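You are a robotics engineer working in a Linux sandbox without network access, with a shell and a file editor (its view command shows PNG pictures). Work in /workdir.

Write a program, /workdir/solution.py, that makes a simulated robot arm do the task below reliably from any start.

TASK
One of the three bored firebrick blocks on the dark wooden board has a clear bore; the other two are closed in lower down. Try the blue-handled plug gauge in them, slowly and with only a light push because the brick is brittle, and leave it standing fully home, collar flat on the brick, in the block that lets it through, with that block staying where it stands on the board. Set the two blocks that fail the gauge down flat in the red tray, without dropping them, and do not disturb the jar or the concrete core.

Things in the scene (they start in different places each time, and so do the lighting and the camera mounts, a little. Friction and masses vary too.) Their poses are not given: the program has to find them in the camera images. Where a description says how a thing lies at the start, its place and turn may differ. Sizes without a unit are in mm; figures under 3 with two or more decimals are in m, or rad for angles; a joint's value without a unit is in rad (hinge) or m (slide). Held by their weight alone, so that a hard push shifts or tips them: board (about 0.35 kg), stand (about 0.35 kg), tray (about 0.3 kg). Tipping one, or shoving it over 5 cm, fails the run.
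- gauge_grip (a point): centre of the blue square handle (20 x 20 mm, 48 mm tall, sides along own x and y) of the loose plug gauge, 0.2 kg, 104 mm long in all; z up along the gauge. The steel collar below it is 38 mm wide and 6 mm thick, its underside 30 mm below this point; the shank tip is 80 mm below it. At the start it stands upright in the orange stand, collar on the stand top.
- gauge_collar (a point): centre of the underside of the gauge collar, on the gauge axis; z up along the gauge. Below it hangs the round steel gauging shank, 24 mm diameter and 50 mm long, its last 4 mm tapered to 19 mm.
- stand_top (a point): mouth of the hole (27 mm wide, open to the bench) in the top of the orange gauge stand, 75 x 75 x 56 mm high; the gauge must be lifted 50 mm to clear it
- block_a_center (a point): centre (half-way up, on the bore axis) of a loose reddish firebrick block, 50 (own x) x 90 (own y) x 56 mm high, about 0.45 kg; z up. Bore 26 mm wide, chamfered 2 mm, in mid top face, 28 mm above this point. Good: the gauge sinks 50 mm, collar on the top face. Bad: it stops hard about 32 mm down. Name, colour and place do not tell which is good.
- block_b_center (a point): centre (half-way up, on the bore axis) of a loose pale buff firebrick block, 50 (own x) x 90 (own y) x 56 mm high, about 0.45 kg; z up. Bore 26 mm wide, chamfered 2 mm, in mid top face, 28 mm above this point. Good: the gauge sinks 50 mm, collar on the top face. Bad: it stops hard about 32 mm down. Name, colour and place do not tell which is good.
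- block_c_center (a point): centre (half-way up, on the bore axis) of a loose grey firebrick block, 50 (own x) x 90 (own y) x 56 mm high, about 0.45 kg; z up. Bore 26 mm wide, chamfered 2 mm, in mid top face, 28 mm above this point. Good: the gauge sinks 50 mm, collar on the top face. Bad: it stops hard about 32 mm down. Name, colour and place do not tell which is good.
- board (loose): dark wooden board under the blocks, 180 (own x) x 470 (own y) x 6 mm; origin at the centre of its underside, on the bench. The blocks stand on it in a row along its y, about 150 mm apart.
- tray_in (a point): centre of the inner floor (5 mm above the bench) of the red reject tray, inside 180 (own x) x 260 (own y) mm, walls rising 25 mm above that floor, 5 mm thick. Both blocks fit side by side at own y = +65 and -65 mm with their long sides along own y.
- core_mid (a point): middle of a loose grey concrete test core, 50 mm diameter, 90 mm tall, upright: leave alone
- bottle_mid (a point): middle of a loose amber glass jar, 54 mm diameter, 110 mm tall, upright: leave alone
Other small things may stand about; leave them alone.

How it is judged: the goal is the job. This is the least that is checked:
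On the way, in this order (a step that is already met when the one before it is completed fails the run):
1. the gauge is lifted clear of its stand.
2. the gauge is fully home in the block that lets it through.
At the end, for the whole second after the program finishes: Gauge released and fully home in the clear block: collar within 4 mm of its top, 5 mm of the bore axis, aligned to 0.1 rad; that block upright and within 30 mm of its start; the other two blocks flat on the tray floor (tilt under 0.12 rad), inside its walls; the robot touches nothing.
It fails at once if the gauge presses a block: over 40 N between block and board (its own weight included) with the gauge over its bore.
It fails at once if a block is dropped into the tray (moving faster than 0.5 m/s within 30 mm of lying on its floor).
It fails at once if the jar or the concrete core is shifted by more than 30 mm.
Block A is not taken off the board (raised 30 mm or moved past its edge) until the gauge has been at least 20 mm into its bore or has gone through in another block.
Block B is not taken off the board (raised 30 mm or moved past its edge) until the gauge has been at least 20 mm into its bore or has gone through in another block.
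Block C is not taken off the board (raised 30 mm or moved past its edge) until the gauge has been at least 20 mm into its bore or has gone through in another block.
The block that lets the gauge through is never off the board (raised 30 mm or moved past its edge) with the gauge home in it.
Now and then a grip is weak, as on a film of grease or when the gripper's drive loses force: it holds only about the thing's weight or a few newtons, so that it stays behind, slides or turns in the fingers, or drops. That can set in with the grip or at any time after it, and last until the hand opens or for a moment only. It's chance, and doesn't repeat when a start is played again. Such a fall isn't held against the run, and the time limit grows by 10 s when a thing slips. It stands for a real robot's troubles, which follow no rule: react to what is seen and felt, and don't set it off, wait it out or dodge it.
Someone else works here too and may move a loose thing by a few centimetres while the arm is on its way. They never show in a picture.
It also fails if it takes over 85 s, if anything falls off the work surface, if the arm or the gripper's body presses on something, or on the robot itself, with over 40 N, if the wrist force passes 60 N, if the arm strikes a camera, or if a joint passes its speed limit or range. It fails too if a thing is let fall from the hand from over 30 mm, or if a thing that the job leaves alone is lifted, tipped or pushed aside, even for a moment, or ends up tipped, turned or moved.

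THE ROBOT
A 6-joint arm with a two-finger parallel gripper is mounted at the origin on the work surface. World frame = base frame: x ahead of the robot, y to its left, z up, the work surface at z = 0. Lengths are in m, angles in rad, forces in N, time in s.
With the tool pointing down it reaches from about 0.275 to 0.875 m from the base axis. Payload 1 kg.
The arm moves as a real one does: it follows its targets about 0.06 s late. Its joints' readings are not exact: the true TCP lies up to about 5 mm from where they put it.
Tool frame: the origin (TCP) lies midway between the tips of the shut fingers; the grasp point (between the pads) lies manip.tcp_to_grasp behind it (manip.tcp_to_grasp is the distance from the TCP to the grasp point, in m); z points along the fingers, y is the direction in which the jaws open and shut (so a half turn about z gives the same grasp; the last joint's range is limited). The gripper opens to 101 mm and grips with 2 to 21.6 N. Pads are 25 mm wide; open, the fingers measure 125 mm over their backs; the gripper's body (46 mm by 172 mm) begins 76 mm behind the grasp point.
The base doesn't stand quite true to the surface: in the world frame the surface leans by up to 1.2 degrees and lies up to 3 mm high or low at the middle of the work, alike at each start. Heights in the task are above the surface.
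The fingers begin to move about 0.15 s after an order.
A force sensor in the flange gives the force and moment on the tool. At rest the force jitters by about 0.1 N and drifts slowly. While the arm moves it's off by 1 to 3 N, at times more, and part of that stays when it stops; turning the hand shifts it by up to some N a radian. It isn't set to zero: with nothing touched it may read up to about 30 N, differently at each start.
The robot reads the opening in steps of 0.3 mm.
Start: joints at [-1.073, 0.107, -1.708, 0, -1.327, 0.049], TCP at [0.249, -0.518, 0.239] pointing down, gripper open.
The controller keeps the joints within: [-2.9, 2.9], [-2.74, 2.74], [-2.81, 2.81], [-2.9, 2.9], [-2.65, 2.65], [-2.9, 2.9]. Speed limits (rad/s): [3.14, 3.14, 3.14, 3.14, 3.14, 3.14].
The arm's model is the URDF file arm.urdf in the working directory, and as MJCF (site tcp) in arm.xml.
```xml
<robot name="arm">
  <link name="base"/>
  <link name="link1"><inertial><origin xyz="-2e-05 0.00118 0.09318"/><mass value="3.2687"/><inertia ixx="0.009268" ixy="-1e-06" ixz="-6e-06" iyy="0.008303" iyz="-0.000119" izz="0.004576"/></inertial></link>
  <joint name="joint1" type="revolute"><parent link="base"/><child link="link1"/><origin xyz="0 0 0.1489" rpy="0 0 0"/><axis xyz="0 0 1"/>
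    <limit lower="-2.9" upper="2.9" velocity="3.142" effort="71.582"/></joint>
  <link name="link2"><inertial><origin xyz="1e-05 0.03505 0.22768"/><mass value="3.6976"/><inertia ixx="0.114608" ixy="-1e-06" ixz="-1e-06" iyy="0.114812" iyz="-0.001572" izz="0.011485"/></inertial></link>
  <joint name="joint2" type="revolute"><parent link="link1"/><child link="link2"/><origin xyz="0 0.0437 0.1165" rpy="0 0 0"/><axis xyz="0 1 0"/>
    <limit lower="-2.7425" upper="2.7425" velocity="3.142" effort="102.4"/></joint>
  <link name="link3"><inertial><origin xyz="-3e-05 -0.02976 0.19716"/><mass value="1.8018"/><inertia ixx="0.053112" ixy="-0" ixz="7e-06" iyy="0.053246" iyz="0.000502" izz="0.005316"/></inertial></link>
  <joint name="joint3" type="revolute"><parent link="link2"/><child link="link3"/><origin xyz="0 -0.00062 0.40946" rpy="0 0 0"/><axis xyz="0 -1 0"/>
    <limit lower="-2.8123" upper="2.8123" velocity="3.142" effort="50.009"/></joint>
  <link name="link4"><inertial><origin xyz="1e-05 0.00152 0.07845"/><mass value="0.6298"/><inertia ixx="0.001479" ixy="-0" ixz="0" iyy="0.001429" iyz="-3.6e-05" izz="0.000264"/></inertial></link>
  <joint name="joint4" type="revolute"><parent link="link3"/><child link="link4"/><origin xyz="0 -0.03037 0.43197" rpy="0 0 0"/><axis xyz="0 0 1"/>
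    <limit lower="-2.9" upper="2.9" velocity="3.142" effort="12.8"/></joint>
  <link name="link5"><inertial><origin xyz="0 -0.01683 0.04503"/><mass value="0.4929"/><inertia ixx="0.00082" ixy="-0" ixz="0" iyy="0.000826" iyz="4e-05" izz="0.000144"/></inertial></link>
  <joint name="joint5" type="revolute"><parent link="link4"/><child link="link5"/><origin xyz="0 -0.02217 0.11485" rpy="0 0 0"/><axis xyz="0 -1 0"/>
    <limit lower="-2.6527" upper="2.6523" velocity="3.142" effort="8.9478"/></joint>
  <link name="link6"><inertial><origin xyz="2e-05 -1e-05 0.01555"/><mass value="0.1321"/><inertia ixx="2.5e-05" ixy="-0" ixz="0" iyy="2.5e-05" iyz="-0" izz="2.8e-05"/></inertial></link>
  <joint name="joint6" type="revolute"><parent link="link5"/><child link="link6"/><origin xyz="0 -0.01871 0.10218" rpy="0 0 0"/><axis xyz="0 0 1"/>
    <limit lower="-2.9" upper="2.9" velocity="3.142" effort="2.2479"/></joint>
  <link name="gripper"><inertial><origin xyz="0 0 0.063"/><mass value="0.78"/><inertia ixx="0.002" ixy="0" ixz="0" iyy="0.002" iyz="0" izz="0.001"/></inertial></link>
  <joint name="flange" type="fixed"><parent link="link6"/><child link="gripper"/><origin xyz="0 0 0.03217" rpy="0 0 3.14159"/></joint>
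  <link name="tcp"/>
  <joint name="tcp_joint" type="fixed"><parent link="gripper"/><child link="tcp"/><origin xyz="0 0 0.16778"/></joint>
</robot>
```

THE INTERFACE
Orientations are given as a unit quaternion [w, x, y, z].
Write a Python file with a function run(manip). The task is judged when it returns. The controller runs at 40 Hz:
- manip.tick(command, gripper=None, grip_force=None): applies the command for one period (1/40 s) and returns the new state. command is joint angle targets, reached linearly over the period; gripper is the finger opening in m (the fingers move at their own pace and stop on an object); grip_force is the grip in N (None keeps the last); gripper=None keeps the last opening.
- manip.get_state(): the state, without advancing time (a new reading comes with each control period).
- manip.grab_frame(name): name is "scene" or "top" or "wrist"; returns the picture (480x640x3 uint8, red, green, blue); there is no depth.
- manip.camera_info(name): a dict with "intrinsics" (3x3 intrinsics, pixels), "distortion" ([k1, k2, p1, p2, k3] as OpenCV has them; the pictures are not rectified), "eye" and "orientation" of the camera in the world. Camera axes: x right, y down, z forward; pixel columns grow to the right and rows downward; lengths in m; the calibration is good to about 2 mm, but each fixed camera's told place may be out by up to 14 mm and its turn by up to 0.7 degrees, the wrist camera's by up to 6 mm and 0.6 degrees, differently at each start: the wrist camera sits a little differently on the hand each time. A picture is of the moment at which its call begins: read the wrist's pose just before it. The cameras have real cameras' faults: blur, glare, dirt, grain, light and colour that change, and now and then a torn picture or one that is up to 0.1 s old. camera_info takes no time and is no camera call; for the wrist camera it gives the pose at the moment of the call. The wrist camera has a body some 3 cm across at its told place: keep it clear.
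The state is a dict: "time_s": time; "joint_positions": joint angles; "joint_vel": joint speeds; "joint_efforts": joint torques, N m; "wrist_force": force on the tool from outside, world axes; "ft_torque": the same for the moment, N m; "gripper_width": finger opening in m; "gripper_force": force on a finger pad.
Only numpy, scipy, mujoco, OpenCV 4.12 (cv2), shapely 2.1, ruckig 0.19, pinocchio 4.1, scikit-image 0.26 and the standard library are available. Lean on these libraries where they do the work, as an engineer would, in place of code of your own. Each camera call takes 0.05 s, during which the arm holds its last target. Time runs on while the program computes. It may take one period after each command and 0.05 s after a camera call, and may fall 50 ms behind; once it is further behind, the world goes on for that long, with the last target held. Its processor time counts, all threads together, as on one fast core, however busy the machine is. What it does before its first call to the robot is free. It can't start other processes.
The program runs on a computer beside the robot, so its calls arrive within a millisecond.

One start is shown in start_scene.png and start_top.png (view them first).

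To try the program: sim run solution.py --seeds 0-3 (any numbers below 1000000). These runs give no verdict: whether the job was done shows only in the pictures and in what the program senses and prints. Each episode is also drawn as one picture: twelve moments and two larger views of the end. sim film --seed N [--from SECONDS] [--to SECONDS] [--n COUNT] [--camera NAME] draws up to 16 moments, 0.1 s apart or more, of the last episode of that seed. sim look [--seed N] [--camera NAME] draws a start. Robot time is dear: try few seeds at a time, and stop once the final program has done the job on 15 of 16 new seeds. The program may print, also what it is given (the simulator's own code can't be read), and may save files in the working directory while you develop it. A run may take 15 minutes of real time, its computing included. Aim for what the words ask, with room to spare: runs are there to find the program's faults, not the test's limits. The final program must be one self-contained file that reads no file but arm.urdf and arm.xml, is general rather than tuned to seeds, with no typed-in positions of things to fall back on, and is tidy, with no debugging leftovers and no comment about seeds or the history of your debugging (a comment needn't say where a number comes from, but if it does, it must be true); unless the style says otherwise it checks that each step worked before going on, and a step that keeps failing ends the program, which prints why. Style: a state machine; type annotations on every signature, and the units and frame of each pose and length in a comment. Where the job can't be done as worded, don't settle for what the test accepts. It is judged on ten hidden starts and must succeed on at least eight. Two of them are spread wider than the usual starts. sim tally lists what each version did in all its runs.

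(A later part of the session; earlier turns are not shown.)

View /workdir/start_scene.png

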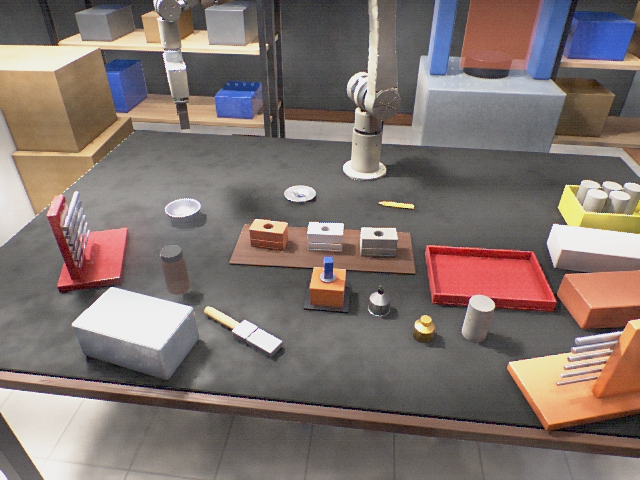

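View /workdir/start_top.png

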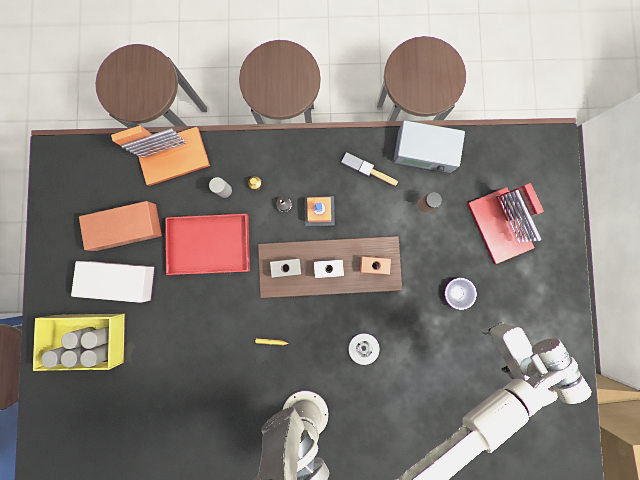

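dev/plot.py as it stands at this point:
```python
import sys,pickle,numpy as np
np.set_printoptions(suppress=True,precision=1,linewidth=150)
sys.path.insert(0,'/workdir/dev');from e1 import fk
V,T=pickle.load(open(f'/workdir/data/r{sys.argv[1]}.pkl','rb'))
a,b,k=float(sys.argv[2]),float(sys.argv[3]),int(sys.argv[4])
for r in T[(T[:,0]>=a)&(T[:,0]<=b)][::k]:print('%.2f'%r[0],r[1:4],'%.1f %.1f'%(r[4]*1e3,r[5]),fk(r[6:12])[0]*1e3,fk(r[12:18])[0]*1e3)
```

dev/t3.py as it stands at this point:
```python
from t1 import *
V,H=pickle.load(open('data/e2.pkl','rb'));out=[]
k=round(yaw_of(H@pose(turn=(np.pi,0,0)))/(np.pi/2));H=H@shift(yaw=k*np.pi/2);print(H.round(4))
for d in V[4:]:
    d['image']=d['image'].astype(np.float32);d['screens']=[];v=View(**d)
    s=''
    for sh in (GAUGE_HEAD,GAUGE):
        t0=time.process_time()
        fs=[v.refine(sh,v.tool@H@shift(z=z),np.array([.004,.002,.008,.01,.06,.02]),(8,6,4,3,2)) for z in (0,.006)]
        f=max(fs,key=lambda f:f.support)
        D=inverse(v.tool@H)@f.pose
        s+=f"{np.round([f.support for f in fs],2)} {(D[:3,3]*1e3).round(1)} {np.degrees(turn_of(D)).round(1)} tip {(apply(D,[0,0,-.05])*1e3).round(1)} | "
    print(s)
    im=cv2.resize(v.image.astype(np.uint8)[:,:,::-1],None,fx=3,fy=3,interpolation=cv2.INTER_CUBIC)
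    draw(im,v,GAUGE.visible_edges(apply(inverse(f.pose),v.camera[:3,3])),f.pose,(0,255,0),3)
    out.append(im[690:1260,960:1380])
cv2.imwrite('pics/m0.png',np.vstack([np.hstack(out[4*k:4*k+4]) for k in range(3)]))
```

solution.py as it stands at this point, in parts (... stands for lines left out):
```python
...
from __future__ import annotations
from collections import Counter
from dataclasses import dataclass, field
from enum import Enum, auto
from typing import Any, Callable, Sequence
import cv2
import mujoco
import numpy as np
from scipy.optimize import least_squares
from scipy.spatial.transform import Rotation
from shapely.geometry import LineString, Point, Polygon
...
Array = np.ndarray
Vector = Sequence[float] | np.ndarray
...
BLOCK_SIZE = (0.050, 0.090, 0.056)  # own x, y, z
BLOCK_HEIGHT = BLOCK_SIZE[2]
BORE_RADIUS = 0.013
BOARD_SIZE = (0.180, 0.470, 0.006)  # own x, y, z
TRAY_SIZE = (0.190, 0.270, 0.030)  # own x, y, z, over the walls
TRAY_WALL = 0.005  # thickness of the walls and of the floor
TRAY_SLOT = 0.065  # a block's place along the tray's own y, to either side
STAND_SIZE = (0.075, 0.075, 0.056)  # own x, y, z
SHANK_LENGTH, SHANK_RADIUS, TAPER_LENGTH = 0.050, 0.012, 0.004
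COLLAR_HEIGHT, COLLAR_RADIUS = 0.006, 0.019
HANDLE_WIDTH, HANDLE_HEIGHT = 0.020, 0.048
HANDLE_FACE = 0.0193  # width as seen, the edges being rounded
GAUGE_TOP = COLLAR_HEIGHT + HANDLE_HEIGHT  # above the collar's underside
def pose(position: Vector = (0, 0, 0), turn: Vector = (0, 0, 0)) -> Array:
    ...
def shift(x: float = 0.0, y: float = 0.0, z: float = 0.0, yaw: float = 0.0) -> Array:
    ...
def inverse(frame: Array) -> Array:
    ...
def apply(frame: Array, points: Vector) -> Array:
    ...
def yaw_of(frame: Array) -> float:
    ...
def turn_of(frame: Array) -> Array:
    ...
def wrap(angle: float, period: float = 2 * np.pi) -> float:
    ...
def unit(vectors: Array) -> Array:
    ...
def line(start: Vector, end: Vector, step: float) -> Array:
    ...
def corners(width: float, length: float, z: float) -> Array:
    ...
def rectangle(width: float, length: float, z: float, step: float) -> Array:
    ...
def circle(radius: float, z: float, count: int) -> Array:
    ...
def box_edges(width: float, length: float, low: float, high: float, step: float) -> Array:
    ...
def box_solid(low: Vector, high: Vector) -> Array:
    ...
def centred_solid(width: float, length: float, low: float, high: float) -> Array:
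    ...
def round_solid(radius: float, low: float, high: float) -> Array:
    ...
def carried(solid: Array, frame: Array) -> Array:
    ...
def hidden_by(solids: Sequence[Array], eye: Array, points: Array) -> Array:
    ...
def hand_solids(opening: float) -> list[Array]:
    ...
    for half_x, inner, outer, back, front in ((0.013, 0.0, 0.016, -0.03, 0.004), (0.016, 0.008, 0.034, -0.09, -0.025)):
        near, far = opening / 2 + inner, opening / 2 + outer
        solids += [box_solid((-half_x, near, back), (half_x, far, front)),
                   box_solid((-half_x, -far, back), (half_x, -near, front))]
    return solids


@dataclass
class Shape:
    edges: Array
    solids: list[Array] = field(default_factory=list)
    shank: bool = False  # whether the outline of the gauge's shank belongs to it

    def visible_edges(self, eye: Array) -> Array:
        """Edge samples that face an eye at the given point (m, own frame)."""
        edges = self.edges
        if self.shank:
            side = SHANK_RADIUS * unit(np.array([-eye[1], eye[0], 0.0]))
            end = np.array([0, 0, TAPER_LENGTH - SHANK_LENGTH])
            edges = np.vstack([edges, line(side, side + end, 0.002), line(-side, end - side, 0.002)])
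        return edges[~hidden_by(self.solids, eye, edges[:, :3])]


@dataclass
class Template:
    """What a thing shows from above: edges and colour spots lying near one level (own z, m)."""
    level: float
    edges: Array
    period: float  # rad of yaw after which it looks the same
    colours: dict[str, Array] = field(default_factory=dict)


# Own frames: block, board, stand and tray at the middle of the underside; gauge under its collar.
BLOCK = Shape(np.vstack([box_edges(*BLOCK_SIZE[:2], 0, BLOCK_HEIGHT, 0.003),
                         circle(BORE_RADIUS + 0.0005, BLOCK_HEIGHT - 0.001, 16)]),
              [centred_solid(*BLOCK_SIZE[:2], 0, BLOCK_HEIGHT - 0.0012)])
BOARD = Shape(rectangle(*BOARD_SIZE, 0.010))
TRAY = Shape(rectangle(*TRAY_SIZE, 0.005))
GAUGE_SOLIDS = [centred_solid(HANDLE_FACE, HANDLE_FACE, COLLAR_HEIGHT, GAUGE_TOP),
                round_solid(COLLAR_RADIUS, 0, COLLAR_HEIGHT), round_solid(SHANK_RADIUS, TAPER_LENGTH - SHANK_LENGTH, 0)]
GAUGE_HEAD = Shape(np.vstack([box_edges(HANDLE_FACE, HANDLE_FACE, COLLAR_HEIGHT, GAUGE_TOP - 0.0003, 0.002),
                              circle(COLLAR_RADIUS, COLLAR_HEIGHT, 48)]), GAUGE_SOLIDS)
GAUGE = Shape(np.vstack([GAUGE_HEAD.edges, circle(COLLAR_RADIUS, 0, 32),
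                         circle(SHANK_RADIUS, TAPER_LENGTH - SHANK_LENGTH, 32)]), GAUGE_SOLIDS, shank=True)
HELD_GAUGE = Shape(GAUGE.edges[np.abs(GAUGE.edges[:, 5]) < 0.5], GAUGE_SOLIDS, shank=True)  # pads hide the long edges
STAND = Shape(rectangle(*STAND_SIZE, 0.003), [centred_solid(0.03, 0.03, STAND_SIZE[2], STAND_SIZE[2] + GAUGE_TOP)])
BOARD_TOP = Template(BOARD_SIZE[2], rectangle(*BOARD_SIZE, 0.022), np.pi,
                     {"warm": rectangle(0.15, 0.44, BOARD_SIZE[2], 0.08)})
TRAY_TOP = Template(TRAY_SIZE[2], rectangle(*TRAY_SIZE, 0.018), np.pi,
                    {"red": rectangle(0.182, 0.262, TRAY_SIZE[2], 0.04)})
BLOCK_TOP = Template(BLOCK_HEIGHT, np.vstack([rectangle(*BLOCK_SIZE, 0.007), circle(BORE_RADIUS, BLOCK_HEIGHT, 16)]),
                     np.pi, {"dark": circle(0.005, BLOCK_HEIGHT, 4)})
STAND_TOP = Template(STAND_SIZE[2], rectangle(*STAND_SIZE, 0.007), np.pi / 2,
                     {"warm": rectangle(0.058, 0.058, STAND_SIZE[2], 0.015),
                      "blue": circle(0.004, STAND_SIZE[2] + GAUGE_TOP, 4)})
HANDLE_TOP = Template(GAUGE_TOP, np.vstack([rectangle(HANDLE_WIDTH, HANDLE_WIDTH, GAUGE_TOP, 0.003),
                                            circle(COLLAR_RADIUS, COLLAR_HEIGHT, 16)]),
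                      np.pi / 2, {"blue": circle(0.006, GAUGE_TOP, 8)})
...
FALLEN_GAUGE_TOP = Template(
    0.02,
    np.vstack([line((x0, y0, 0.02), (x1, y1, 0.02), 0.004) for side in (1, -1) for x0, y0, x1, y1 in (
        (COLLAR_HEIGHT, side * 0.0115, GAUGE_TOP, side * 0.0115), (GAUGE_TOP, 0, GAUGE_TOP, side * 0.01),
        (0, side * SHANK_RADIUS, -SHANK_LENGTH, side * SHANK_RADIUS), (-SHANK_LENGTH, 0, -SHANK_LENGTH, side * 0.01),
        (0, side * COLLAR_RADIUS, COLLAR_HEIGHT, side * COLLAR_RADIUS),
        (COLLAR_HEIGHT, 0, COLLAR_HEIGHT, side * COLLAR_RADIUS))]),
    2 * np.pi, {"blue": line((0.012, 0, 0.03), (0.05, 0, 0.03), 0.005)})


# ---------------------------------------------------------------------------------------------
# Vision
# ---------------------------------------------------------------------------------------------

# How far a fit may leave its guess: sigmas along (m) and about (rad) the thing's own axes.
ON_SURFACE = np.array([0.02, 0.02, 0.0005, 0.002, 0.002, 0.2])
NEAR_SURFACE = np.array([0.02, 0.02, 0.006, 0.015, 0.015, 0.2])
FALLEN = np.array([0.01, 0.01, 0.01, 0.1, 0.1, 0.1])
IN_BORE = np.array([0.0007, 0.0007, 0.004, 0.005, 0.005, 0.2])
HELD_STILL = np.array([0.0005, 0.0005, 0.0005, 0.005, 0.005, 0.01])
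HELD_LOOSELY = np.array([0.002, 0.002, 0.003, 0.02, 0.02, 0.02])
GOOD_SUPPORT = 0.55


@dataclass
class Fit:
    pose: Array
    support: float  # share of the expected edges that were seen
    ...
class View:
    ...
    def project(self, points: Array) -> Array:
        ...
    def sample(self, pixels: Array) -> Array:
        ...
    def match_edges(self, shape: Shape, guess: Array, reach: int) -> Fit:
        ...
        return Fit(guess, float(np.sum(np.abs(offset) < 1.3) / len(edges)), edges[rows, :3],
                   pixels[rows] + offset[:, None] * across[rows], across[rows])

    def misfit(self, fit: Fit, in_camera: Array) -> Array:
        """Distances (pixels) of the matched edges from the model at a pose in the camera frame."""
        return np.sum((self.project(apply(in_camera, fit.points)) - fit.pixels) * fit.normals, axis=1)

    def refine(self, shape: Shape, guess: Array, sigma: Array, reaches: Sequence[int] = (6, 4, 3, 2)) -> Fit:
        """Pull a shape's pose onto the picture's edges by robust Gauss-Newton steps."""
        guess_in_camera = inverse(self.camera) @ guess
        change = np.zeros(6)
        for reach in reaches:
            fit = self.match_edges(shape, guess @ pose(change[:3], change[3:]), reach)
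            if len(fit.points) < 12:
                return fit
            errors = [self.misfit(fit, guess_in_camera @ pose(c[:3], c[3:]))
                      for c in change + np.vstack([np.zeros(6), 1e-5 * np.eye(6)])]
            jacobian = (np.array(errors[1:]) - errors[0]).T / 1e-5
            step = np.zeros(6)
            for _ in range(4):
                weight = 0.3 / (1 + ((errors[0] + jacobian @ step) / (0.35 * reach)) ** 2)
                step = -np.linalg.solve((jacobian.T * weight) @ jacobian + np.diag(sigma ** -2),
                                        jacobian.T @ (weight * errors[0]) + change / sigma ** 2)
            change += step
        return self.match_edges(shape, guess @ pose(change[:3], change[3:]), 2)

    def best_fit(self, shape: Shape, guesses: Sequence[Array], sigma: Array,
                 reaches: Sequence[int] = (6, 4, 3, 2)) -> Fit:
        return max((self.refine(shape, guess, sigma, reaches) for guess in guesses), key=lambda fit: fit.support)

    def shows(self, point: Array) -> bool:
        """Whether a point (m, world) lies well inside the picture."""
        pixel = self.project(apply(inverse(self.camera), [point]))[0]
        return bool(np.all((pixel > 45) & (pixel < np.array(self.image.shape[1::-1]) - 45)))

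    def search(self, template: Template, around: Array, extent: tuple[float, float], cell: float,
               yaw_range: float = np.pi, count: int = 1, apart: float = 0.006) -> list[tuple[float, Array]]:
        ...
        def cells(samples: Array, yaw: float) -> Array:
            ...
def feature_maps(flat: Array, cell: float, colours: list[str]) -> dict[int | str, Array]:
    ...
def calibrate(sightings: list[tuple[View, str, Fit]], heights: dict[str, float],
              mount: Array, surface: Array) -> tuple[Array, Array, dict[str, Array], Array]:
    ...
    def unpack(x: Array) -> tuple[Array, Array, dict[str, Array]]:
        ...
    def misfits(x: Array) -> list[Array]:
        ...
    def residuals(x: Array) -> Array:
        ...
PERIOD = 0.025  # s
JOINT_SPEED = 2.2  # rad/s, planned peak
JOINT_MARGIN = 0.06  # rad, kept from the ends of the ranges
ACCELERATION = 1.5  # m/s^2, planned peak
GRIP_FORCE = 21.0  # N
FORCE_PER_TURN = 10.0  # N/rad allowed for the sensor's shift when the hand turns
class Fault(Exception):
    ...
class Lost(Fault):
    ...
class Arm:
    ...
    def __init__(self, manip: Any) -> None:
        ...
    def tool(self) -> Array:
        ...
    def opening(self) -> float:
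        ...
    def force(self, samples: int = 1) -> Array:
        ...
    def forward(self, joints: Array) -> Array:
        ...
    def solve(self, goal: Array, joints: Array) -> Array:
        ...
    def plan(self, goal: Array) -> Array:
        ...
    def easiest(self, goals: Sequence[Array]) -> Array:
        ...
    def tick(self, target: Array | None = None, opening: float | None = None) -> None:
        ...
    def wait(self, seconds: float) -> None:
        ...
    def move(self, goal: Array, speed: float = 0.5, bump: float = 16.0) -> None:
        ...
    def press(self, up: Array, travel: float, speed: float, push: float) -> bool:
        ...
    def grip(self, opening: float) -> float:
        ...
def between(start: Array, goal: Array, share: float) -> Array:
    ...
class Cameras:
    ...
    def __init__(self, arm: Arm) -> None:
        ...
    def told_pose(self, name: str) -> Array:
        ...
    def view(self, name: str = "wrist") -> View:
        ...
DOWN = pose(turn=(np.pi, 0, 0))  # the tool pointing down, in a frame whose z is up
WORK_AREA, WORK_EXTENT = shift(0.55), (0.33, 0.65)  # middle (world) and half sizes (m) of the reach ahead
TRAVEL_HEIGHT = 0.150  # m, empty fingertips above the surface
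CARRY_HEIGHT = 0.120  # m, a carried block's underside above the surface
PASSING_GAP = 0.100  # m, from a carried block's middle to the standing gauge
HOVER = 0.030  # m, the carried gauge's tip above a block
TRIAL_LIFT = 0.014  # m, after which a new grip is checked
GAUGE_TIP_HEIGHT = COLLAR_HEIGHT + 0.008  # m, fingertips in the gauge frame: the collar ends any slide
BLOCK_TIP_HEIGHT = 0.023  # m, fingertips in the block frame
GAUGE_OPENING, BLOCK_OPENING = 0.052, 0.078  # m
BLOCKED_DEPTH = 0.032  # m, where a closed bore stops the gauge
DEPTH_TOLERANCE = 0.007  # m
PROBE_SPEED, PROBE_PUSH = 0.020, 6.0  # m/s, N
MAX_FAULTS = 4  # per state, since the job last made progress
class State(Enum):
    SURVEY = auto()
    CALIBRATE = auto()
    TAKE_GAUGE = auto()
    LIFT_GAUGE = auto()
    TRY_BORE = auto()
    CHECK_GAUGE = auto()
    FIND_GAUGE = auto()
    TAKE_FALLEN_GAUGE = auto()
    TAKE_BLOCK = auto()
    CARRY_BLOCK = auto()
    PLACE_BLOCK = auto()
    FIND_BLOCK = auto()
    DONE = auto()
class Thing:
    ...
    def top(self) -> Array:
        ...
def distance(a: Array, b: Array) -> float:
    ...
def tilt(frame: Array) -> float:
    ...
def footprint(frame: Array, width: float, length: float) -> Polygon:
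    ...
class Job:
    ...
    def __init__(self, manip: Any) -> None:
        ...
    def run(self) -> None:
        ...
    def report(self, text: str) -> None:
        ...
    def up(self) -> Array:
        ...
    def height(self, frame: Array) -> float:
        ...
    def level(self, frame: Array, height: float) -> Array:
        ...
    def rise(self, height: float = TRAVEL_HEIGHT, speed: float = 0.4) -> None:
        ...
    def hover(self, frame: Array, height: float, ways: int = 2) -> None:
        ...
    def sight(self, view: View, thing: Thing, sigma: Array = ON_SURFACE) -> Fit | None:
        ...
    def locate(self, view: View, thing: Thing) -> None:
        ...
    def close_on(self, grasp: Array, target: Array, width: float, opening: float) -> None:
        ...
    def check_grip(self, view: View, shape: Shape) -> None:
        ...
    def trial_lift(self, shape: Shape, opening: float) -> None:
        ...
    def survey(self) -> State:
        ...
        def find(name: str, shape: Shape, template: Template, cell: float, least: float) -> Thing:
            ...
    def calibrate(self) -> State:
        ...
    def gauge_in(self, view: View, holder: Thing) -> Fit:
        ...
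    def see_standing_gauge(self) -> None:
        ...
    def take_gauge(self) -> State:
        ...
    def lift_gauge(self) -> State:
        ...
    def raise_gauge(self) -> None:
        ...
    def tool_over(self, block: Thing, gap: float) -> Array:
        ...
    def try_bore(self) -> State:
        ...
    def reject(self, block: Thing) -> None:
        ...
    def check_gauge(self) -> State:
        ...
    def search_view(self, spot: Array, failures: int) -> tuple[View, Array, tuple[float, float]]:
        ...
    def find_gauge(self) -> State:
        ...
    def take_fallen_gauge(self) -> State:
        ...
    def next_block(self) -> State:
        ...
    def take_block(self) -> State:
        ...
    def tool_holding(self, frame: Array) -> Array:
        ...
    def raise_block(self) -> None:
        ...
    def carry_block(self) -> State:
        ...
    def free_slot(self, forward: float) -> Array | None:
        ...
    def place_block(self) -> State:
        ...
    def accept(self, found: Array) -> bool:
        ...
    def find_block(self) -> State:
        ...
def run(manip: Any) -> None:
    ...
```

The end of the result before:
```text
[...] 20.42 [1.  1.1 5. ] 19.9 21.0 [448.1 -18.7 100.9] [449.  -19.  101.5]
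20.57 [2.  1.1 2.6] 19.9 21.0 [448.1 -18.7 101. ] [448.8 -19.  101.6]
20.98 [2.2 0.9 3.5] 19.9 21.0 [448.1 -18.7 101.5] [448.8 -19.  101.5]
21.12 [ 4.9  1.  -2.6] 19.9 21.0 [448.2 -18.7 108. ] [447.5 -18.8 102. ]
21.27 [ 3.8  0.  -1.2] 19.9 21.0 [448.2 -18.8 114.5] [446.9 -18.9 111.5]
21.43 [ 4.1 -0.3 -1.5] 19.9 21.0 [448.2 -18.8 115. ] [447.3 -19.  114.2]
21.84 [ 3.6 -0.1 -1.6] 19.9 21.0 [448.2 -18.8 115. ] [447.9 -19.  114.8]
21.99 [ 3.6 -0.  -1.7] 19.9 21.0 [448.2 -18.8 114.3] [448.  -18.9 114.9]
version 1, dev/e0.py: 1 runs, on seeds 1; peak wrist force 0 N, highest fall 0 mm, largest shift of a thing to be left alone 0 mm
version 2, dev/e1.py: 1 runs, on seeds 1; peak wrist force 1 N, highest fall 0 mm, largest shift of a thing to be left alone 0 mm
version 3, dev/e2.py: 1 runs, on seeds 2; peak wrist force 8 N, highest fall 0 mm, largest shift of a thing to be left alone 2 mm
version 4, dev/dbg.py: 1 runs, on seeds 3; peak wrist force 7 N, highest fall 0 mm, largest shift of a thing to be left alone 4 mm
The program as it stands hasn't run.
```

```bash
cd /workdir; python3 - <<'E'
s=open('solution.py').read()
def rep(a,b):
    global s
    assert s.count(a)==1,(s.count(a),a)
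    s=s.replace(a,b)
a=s.index("# How far a fit may");b=s.index("GOOD_SUPPORT = ")
s=s[:a]+'''@dataclass
class Freedom:
    """How far a fit may leave its guess: sigmas along (m) and about (rad) the axes of a pivot frame."""
    sigma: tuple[float, float, float, float, float, float]
    pivot: Array = field(default_factory=pose)  # in the thing's own frame


ON_SURFACE = Freedom((0.02, 0.02, 0.0005, 0.002, 0.002, 0.2))
NEAR_SURFACE = Freedom((0.02, 0.02, 0.006, 0.015, 0.015, 0.2))
PROPPED = Freedom((0.01, 0.01, 0.01, 0.1, 0.1, 0.1))
SEATED = Freedom((0.001, 0.001, 0.0005, 0.002, 0.002, 0.2))
ON_ITS_TIP = Freedom((0.0005, 0.0005, 0.0015, 0.04, 0.04, 0.2), shift(z=-SHANK_LENGTH))
LYING = Freedom((0.002, 0.004, 0.008, 0.06, 0.03, 0.3))
JUST_GRIPPED = (0.001, 0.001, 0.0003, 0.004, 0.004, 0.02)  # sigmas at the pads, tool axes
SLIPPING = (0.002, 0.0002, 0.005, 0.002, 0.05, 0.005)
'''+s[b:]
a=s.index("    def refine(");b=s.index("    def shows(")
s=s[:a]+'''    def refine(self, shape: Shape, guess: Array, freedom: Freedom, reaches: Sequence[int] = (6, 4, 3, 2)) -> Fit:
        """Pull a shape's pose onto the picture's edges by robust Gauss-Newton steps."""
        sigma, to_camera = np.array(freedom.sigma), inverse(self.camera)
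        pivot, back = guess @ freedom.pivot, inverse(freedom.pivot)

        def moved(by: Array) -> Array:
            return pivot @ pose(by[:3], by[3:]) @ back

        change = np.zeros(6)
        for reach in reaches:
            fit = self.match_edges(shape, moved(change), reach)
            if len(fit.points) < 12:
                return fit
            errors = [self.misfit(fit, to_camera @ moved(by)) for by in change + np.vstack([np.zeros(6), 1e-5 * np.eye(6)])]
            jacobian = (np.array(errors[1:]) - errors[0]).T / 1e-5
            step = np.zeros(6)
            for _ in range(4):
                weight = 0.3 / (1 + ((errors[0] + jacobian @ step) / (0.35 * reach)) ** 2)
                step = -np.linalg.solve((jacobian.T * weight) @ jacobian + np.diag(sigma ** -2),
                                        jacobian.T @ (weight * errors[0]) + change / sigma ** 2)
            change += step
        return self.match_edges(shape, moved(change), 2)

    def best_fit(self, shape: Shape, guesses: Sequence[Array], freedom: Freedom,
                 reaches: Sequence[int] = (6, 4, 3, 2)) -> Fit:
        return max((self.refine(shape, guess, freedom, reaches) for guess in guesses), key=lambda fit: fit.support)

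'''+s[b:]
open('solution.py','w').write(s)
E
cat > dev/t4.py <<'E'
import sys,pickle;sys.path.insert(0,'.')
from solution import *
np.set_printoptions(suppress=True,precision=1)
V,T=pickle.load(open('data/r0.pkl','rb'))
W,H2=pickle.load(open('data/e2.pkl','rb'))
H0=pose((0,0,.014),(np.pi,0,0));pads=shift(z=-.0115)
def mk(d):return View(d['img'].astype(np.float32),d['K'],d['cam'],d['tool'],hand_solids(.02))
seq=[[View(d['image'].astype(np.float32),d['intrinsics'],d['camera'],d['tool'],hand_solids(.02)) for d in W[5:]],[mk(d) for d in V if 14<d['t']<22],[mk(d) for d in V if 26<d['t']]]
hid=[[1,0,0,0,1,0,0,1,0,0,1],[1,0,1,1],[1]+[0]*8]
NS=Shape(HELD_GAUGE.edges[HELD_GAUGE.edges[:,2]>-.01],GAUGE_SOLIDS)
for vs,hd in zip(seq,hid):
  f=vs[0].refine(NS,vs[0].tool@H0,Freedom(JUST_GRIPPED,inverse(H0)@pads));H=inverse(vs[0].tool)@f.pose
  print('ref %.2f'%f.support,H[:3,3]*1e3,np.degrees(turn_of(inverse(H0)@H)))
  for v,h in zip(vs,hd):
    s=''
    for G in ([H],[pads@pose(turn=(0,sw,0))@inverse(pads)@H@shift(z=z) for z in np.arange(-.024,.013,.006) for sw in (0,-.12,.12)]):
      f=v.best_fit(NS if h else HELD_GAUGE,[v.tool@g for g in G],Freedom(SLIPPING,inverse(H)@pads),(8,5,3,2));D=inverse(v.tool@H)@f.pose
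      s+=f"{f.support:.2f} {D[:3,3]*1e3} {np.degrees(turn_of(D))[1]:.1f} tip {apply(D,[0,0,-.05])[0]*1e3:.1f}".ljust(50)
    print(h,s)
E
python3 dev/t4.py; python3 dev/plot.py 0 14.5 17.2 1 | awk '{print $0}' | grep -v " 21.0 " | head
```

```text
ref 0.69 [-0.7 -0.  14. ] [ 0.  -0.1  0. ]
1 0.80 [ 0.4 -0.  -0.1] -0.9 tip 1.1                0.80 [ 0.4 -0.  -0.1] -0.9 tip 1.1                
0 0.82 [ 0.4 -0.1 -0.5] -1.2 tip 1.5                0.82 [ 0.4 -0.1 -0.5] -1.2 tip 1.5                
0 0.81 [ 0.5 -0.1 -0.3] -1.0 tip 1.4                0.82 [ 0.7 -0.   0.2] -0.9 tip 1.5                
0 0.81 [ 0.6 -0.  -0.3] -1.1 tip 1.6                0.84 [ 0.8 -0.   0.4] -1.0 tip 1.7                
1 0.35 [-1.4 -0.   3.7] 0.8 tip -2.1                0.85 [ 0.8 -0.  11.8] -6.0 tip 6.0                
0 0.43 [-0.8 -0.1  4.4] 0.3 tip -1.1                0.75 [-1.2 -0.1  8.4] -1.9 tip 0.4                
0 0.54 [-0.5 -0.1  5.2] -0.1 tip -0.4               0.75 [-0.5  0.   9.9] -1.7 tip 0.9                
1 0.29 [ 0.2 -0.   0.4] -0.1 tip 0.3                0.71 [-1.5  0.   6.8] -2.7 tip 0.9                
0 0.49 [-0.4 -0.1  5.7] 0.1 tip -0.6                0.82 [-1.3 -0.1  8.1] -2.1 tip 0.5                
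0 0.54 [-0.4 -0.1  5.5] -0.1 tip -0.3               0.82 [-0.9 -0.   8.8] -2.0 tip 0.8                
1 0.47 [-1.  -0.   3.7] 0.3 tip -1.2                0.86 [-1.   0.   8.8] -1.7 tip 0.6                
ref 0.90 [-0.   0.7 14. ] [-0.  -0.1  0.2]
1 0.88 [ 0.  -0.1 -0.3] -0.4 tip 0.4                0.88 [ 0.  -0.1 -0.3] -0.4 tip 0.4                
0 0.87 [ 1.2 -0.1 -4.4] -0.3 tip 1.4                0.87 [ 1.1 -0.1 -4.7] -0.3 tip 1.4                
1 0.90 [ 1.1 -0.  -4.2] -0.0 tip 1.1                0.92 [ 1.1 -0.1 -4.4] -0.1 tip 1.1                
1 0.85 [ 1.2 -0.  -4.3] -0.1 tip 1.3                0.87 [-0.8 -0.  -9.9] 0.9 tip -1.6                
ref 0.67 [ 0.2 -0.3 14. ] [-0.  -0.1  0.1]
1 0.88 [ 0.9 -0.   2. ] 0.1 tip 0.8                 0.88 [ 0.9 -0.   2. ] 0.1 tip 0.8                 
0 0.67 [0.9 0.  2.5] 0.0 tip 0.9                    0.70 [ 0.8 -0.   1.7] -0.2 tip 1.0                
0 0.75 [ 1.  -0.1  1.9] -0.4 tip 1.4                0.80 [ 0.9 -0.1  1.5] -0.5 tip 1.4                
0 0.75 [ 0.9 -0.1  2.2] -0.0 tip 0.9                0.75 [ 0.9 -0.1  2.2] -0.0 tip 0.9                
0 0.75 [ 0.8 -0.1  1.9] -0.2 tip 1.0                0.79 [ 1.2 -0.   2.2] -2.2 tip 3.2                
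0 0.71 [ 0.9 -0.1  1.9] -0.2 tip 1.0                0.76 [ 1.3 -0.   2. ] -2.5 tip 3.5                
0 0.72 [ 0.9 -0.1  1.8] -0.3 tip 1.2                0.72 [ 0.9 -0.1  1.8] -0.3 tip 1.2                
0 0.67 [ 1. -0.  2.] -0.4 tip 1.3                   0.70 [ 1.3 -0.1  1.2] -3.1 tip 4.0                
0 0.78 [ 0.8 -0.1  1.7] -0.3 tip 1.1                0.81 [ 0.7 -0.1  1.1] -0.5 tip 1.1                
16.12 [ 3.8 -0.1 -1.9] 19.9 18.0 [611.1  -1.6 158.4] [624.7  -2.9 158.8]
16.14 [ 4.1 -0.4 -1.3] 19.9 14.2 [604.5  -1.4 158.4] [619.2  -2.8 158.9]
16.17 [ 4.7 -0.  -1.4] 19.9 13.1 [597.5  -1.2 158.5] [613.3  -2.6 159.1]
16.19 [ 4.8 -0.8 -1.3] 19.9 12.7 [590.1  -1.  158.5] [606.9  -2.4 159.4]
```

```bash
cd /workdir; cat >> dev/t4.py <<'E'
out=[]
for d in V:
  if 23<d['t']<35:
    v=mk(d);im=cv2.resize(d['img'][:,:,::-1],None,fx=3,fy=3,interpolation=cv2.INTER_CUBIC)
    P=v.tool@H0
    for u in v.project(apply(inverse(v.camera)@P,HELD_GAUGE.visible_edges(apply(inverse(P),v.camera[:3,3]))[:,:3])):cv2.circle(im,tuple(np.rint(u*3+1).astype(int)),1,(0,255,0),-1)
    out.append(im[450:1260,840:1440])
cv2.imwrite('pics/m0.png',np.vstack([np.hstack(out[:3]),np.hstack(out[3:6])]))
E
python3 dev/t4.py >/dev/null;  python3 dev/plot.py 0 29.6 30.8 2
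```

View /workdir/pics/m0.png

```text
29.61 [ 3.7  0.4 -1.5] 20.4 20.3 [ 464. -176.  138.] [ 463.1 -173.5  139.9]
29.66 [ 3.7 -0.1 -1.7] 20.4 20.3 [ 464.6 -177.8  136.3] [ 463.7 -175.9  137.5]
29.71 [ 4.1 -0.3 -1.4] 20.4 20.3 [ 465.  -179.1  135. ] [ 464.2 -177.9  135.6]
29.76 [ 3.9  0.  -1.5] 20.4 20.3 [ 465.2 -179.9  134.3] [ 464.5 -179.3  134.3]
29.81 [ 3.5 -0.2 -1.6] 20.4 20.3 [ 465.3 -180.3  133.9] [ 464.8 -180.1  133.6]
29.86 [ 3.5 -0.  -1.3] 20.4 20.3 [ 465.4 -180.3  133.9] [ 465.  -180.4  133.5]
29.91 [ 4.   0.  -0.9] 20.4 20.3 [ 465.4 -180.3  133.9] [ 465.2 -180.4  133.7]
29.96 [ 3.5  0.2 -0.9] 20.4 20.3 [ 465.4 -180.3  133.9] [ 465.5 -180.4  133.9]
30.01 [ 3.8 -0.1 -1.2] 20.4 20.3 [ 465.4 -180.3  133.9] [ 465.6 -180.6  133.9]
30.06 [ 3.4  0.4 -1. ] 20.4 20.3 [ 465.4 -180.3  132.9] [ 465.4 -180.5  133.8]
30.11 [ 3.6  0.2 -0.9] 20.4 20.3 [ 465.3 -180.3  131.9] [ 465.7 -180.5  133.6]
30.16 [ 3.6 -0.4 -0.8] 20.4 20.3 [ 465.3 -180.3  130.9] [ 466.6 -180.9  133.4]
30.21 [ 3.8 -0.4 -1. ] 20.4 20.3 [ 465.3 -180.3  129.9] [ 466.9 -181.1  132.7]
30.26 [ 3.5 -0.1 -1. ] 20.4 20.3 [ 465.3 -180.2  128.9] [ 466.5 -180.8  131.4]
30.31 [ 3.4 -0.5 -1.6] 20.4 20.3 [ 465.3 -180.2  127.9] [ 466.  -180.6  129.8]
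30.36 [ 3.8 -0.6 -1.5] 20.4 20.3 [ 465.3 -180.2  126.9] [ 465.6 -180.6  128.4]
30.41 [ 3.2 -0.   1.3] 20.4 20.4 [ 465.3 -180.2  125.9] [ 465.4 -180.5  127.4]
30.46 [ 3.5 -0.3  1. ] 20.4 20.3 [ 465.3 -180.2  124.9] [ 465.9 -180.7  127.5]
30.51 [2.2 0.5 3.5] 20.4 20.3 [ 465.3 -180.2  123.9] [ 466.1 -180.8  127.4]
30.56 [1.7 0.5 5.3] 20.4 20.2 [ 465.3 -180.2  123.5] [ 466.2 -180.9  127.4]
30.61 [2.2 0.8 5.8] 20.1 20.4 [ 465.3 -180.2  123.7] [ 466.8 -180.9  127.3]
30.66 [1.7 0.9 6.2] 20.1 20.4 [ 465.3 -180.2  125.8] [ 466.7 -180.8  127.3]
30.71 [2.8 0.6 3.8] 20.1 20.5 [ 465.3 -180.2  126.9] [ 466.5 -180.7  127.4]
30.76 [3.2 0.6 2.2] 20.1 20.5 [ 465.3 -180.2  126.9] [ 466.4 -180.5  127.4]
```

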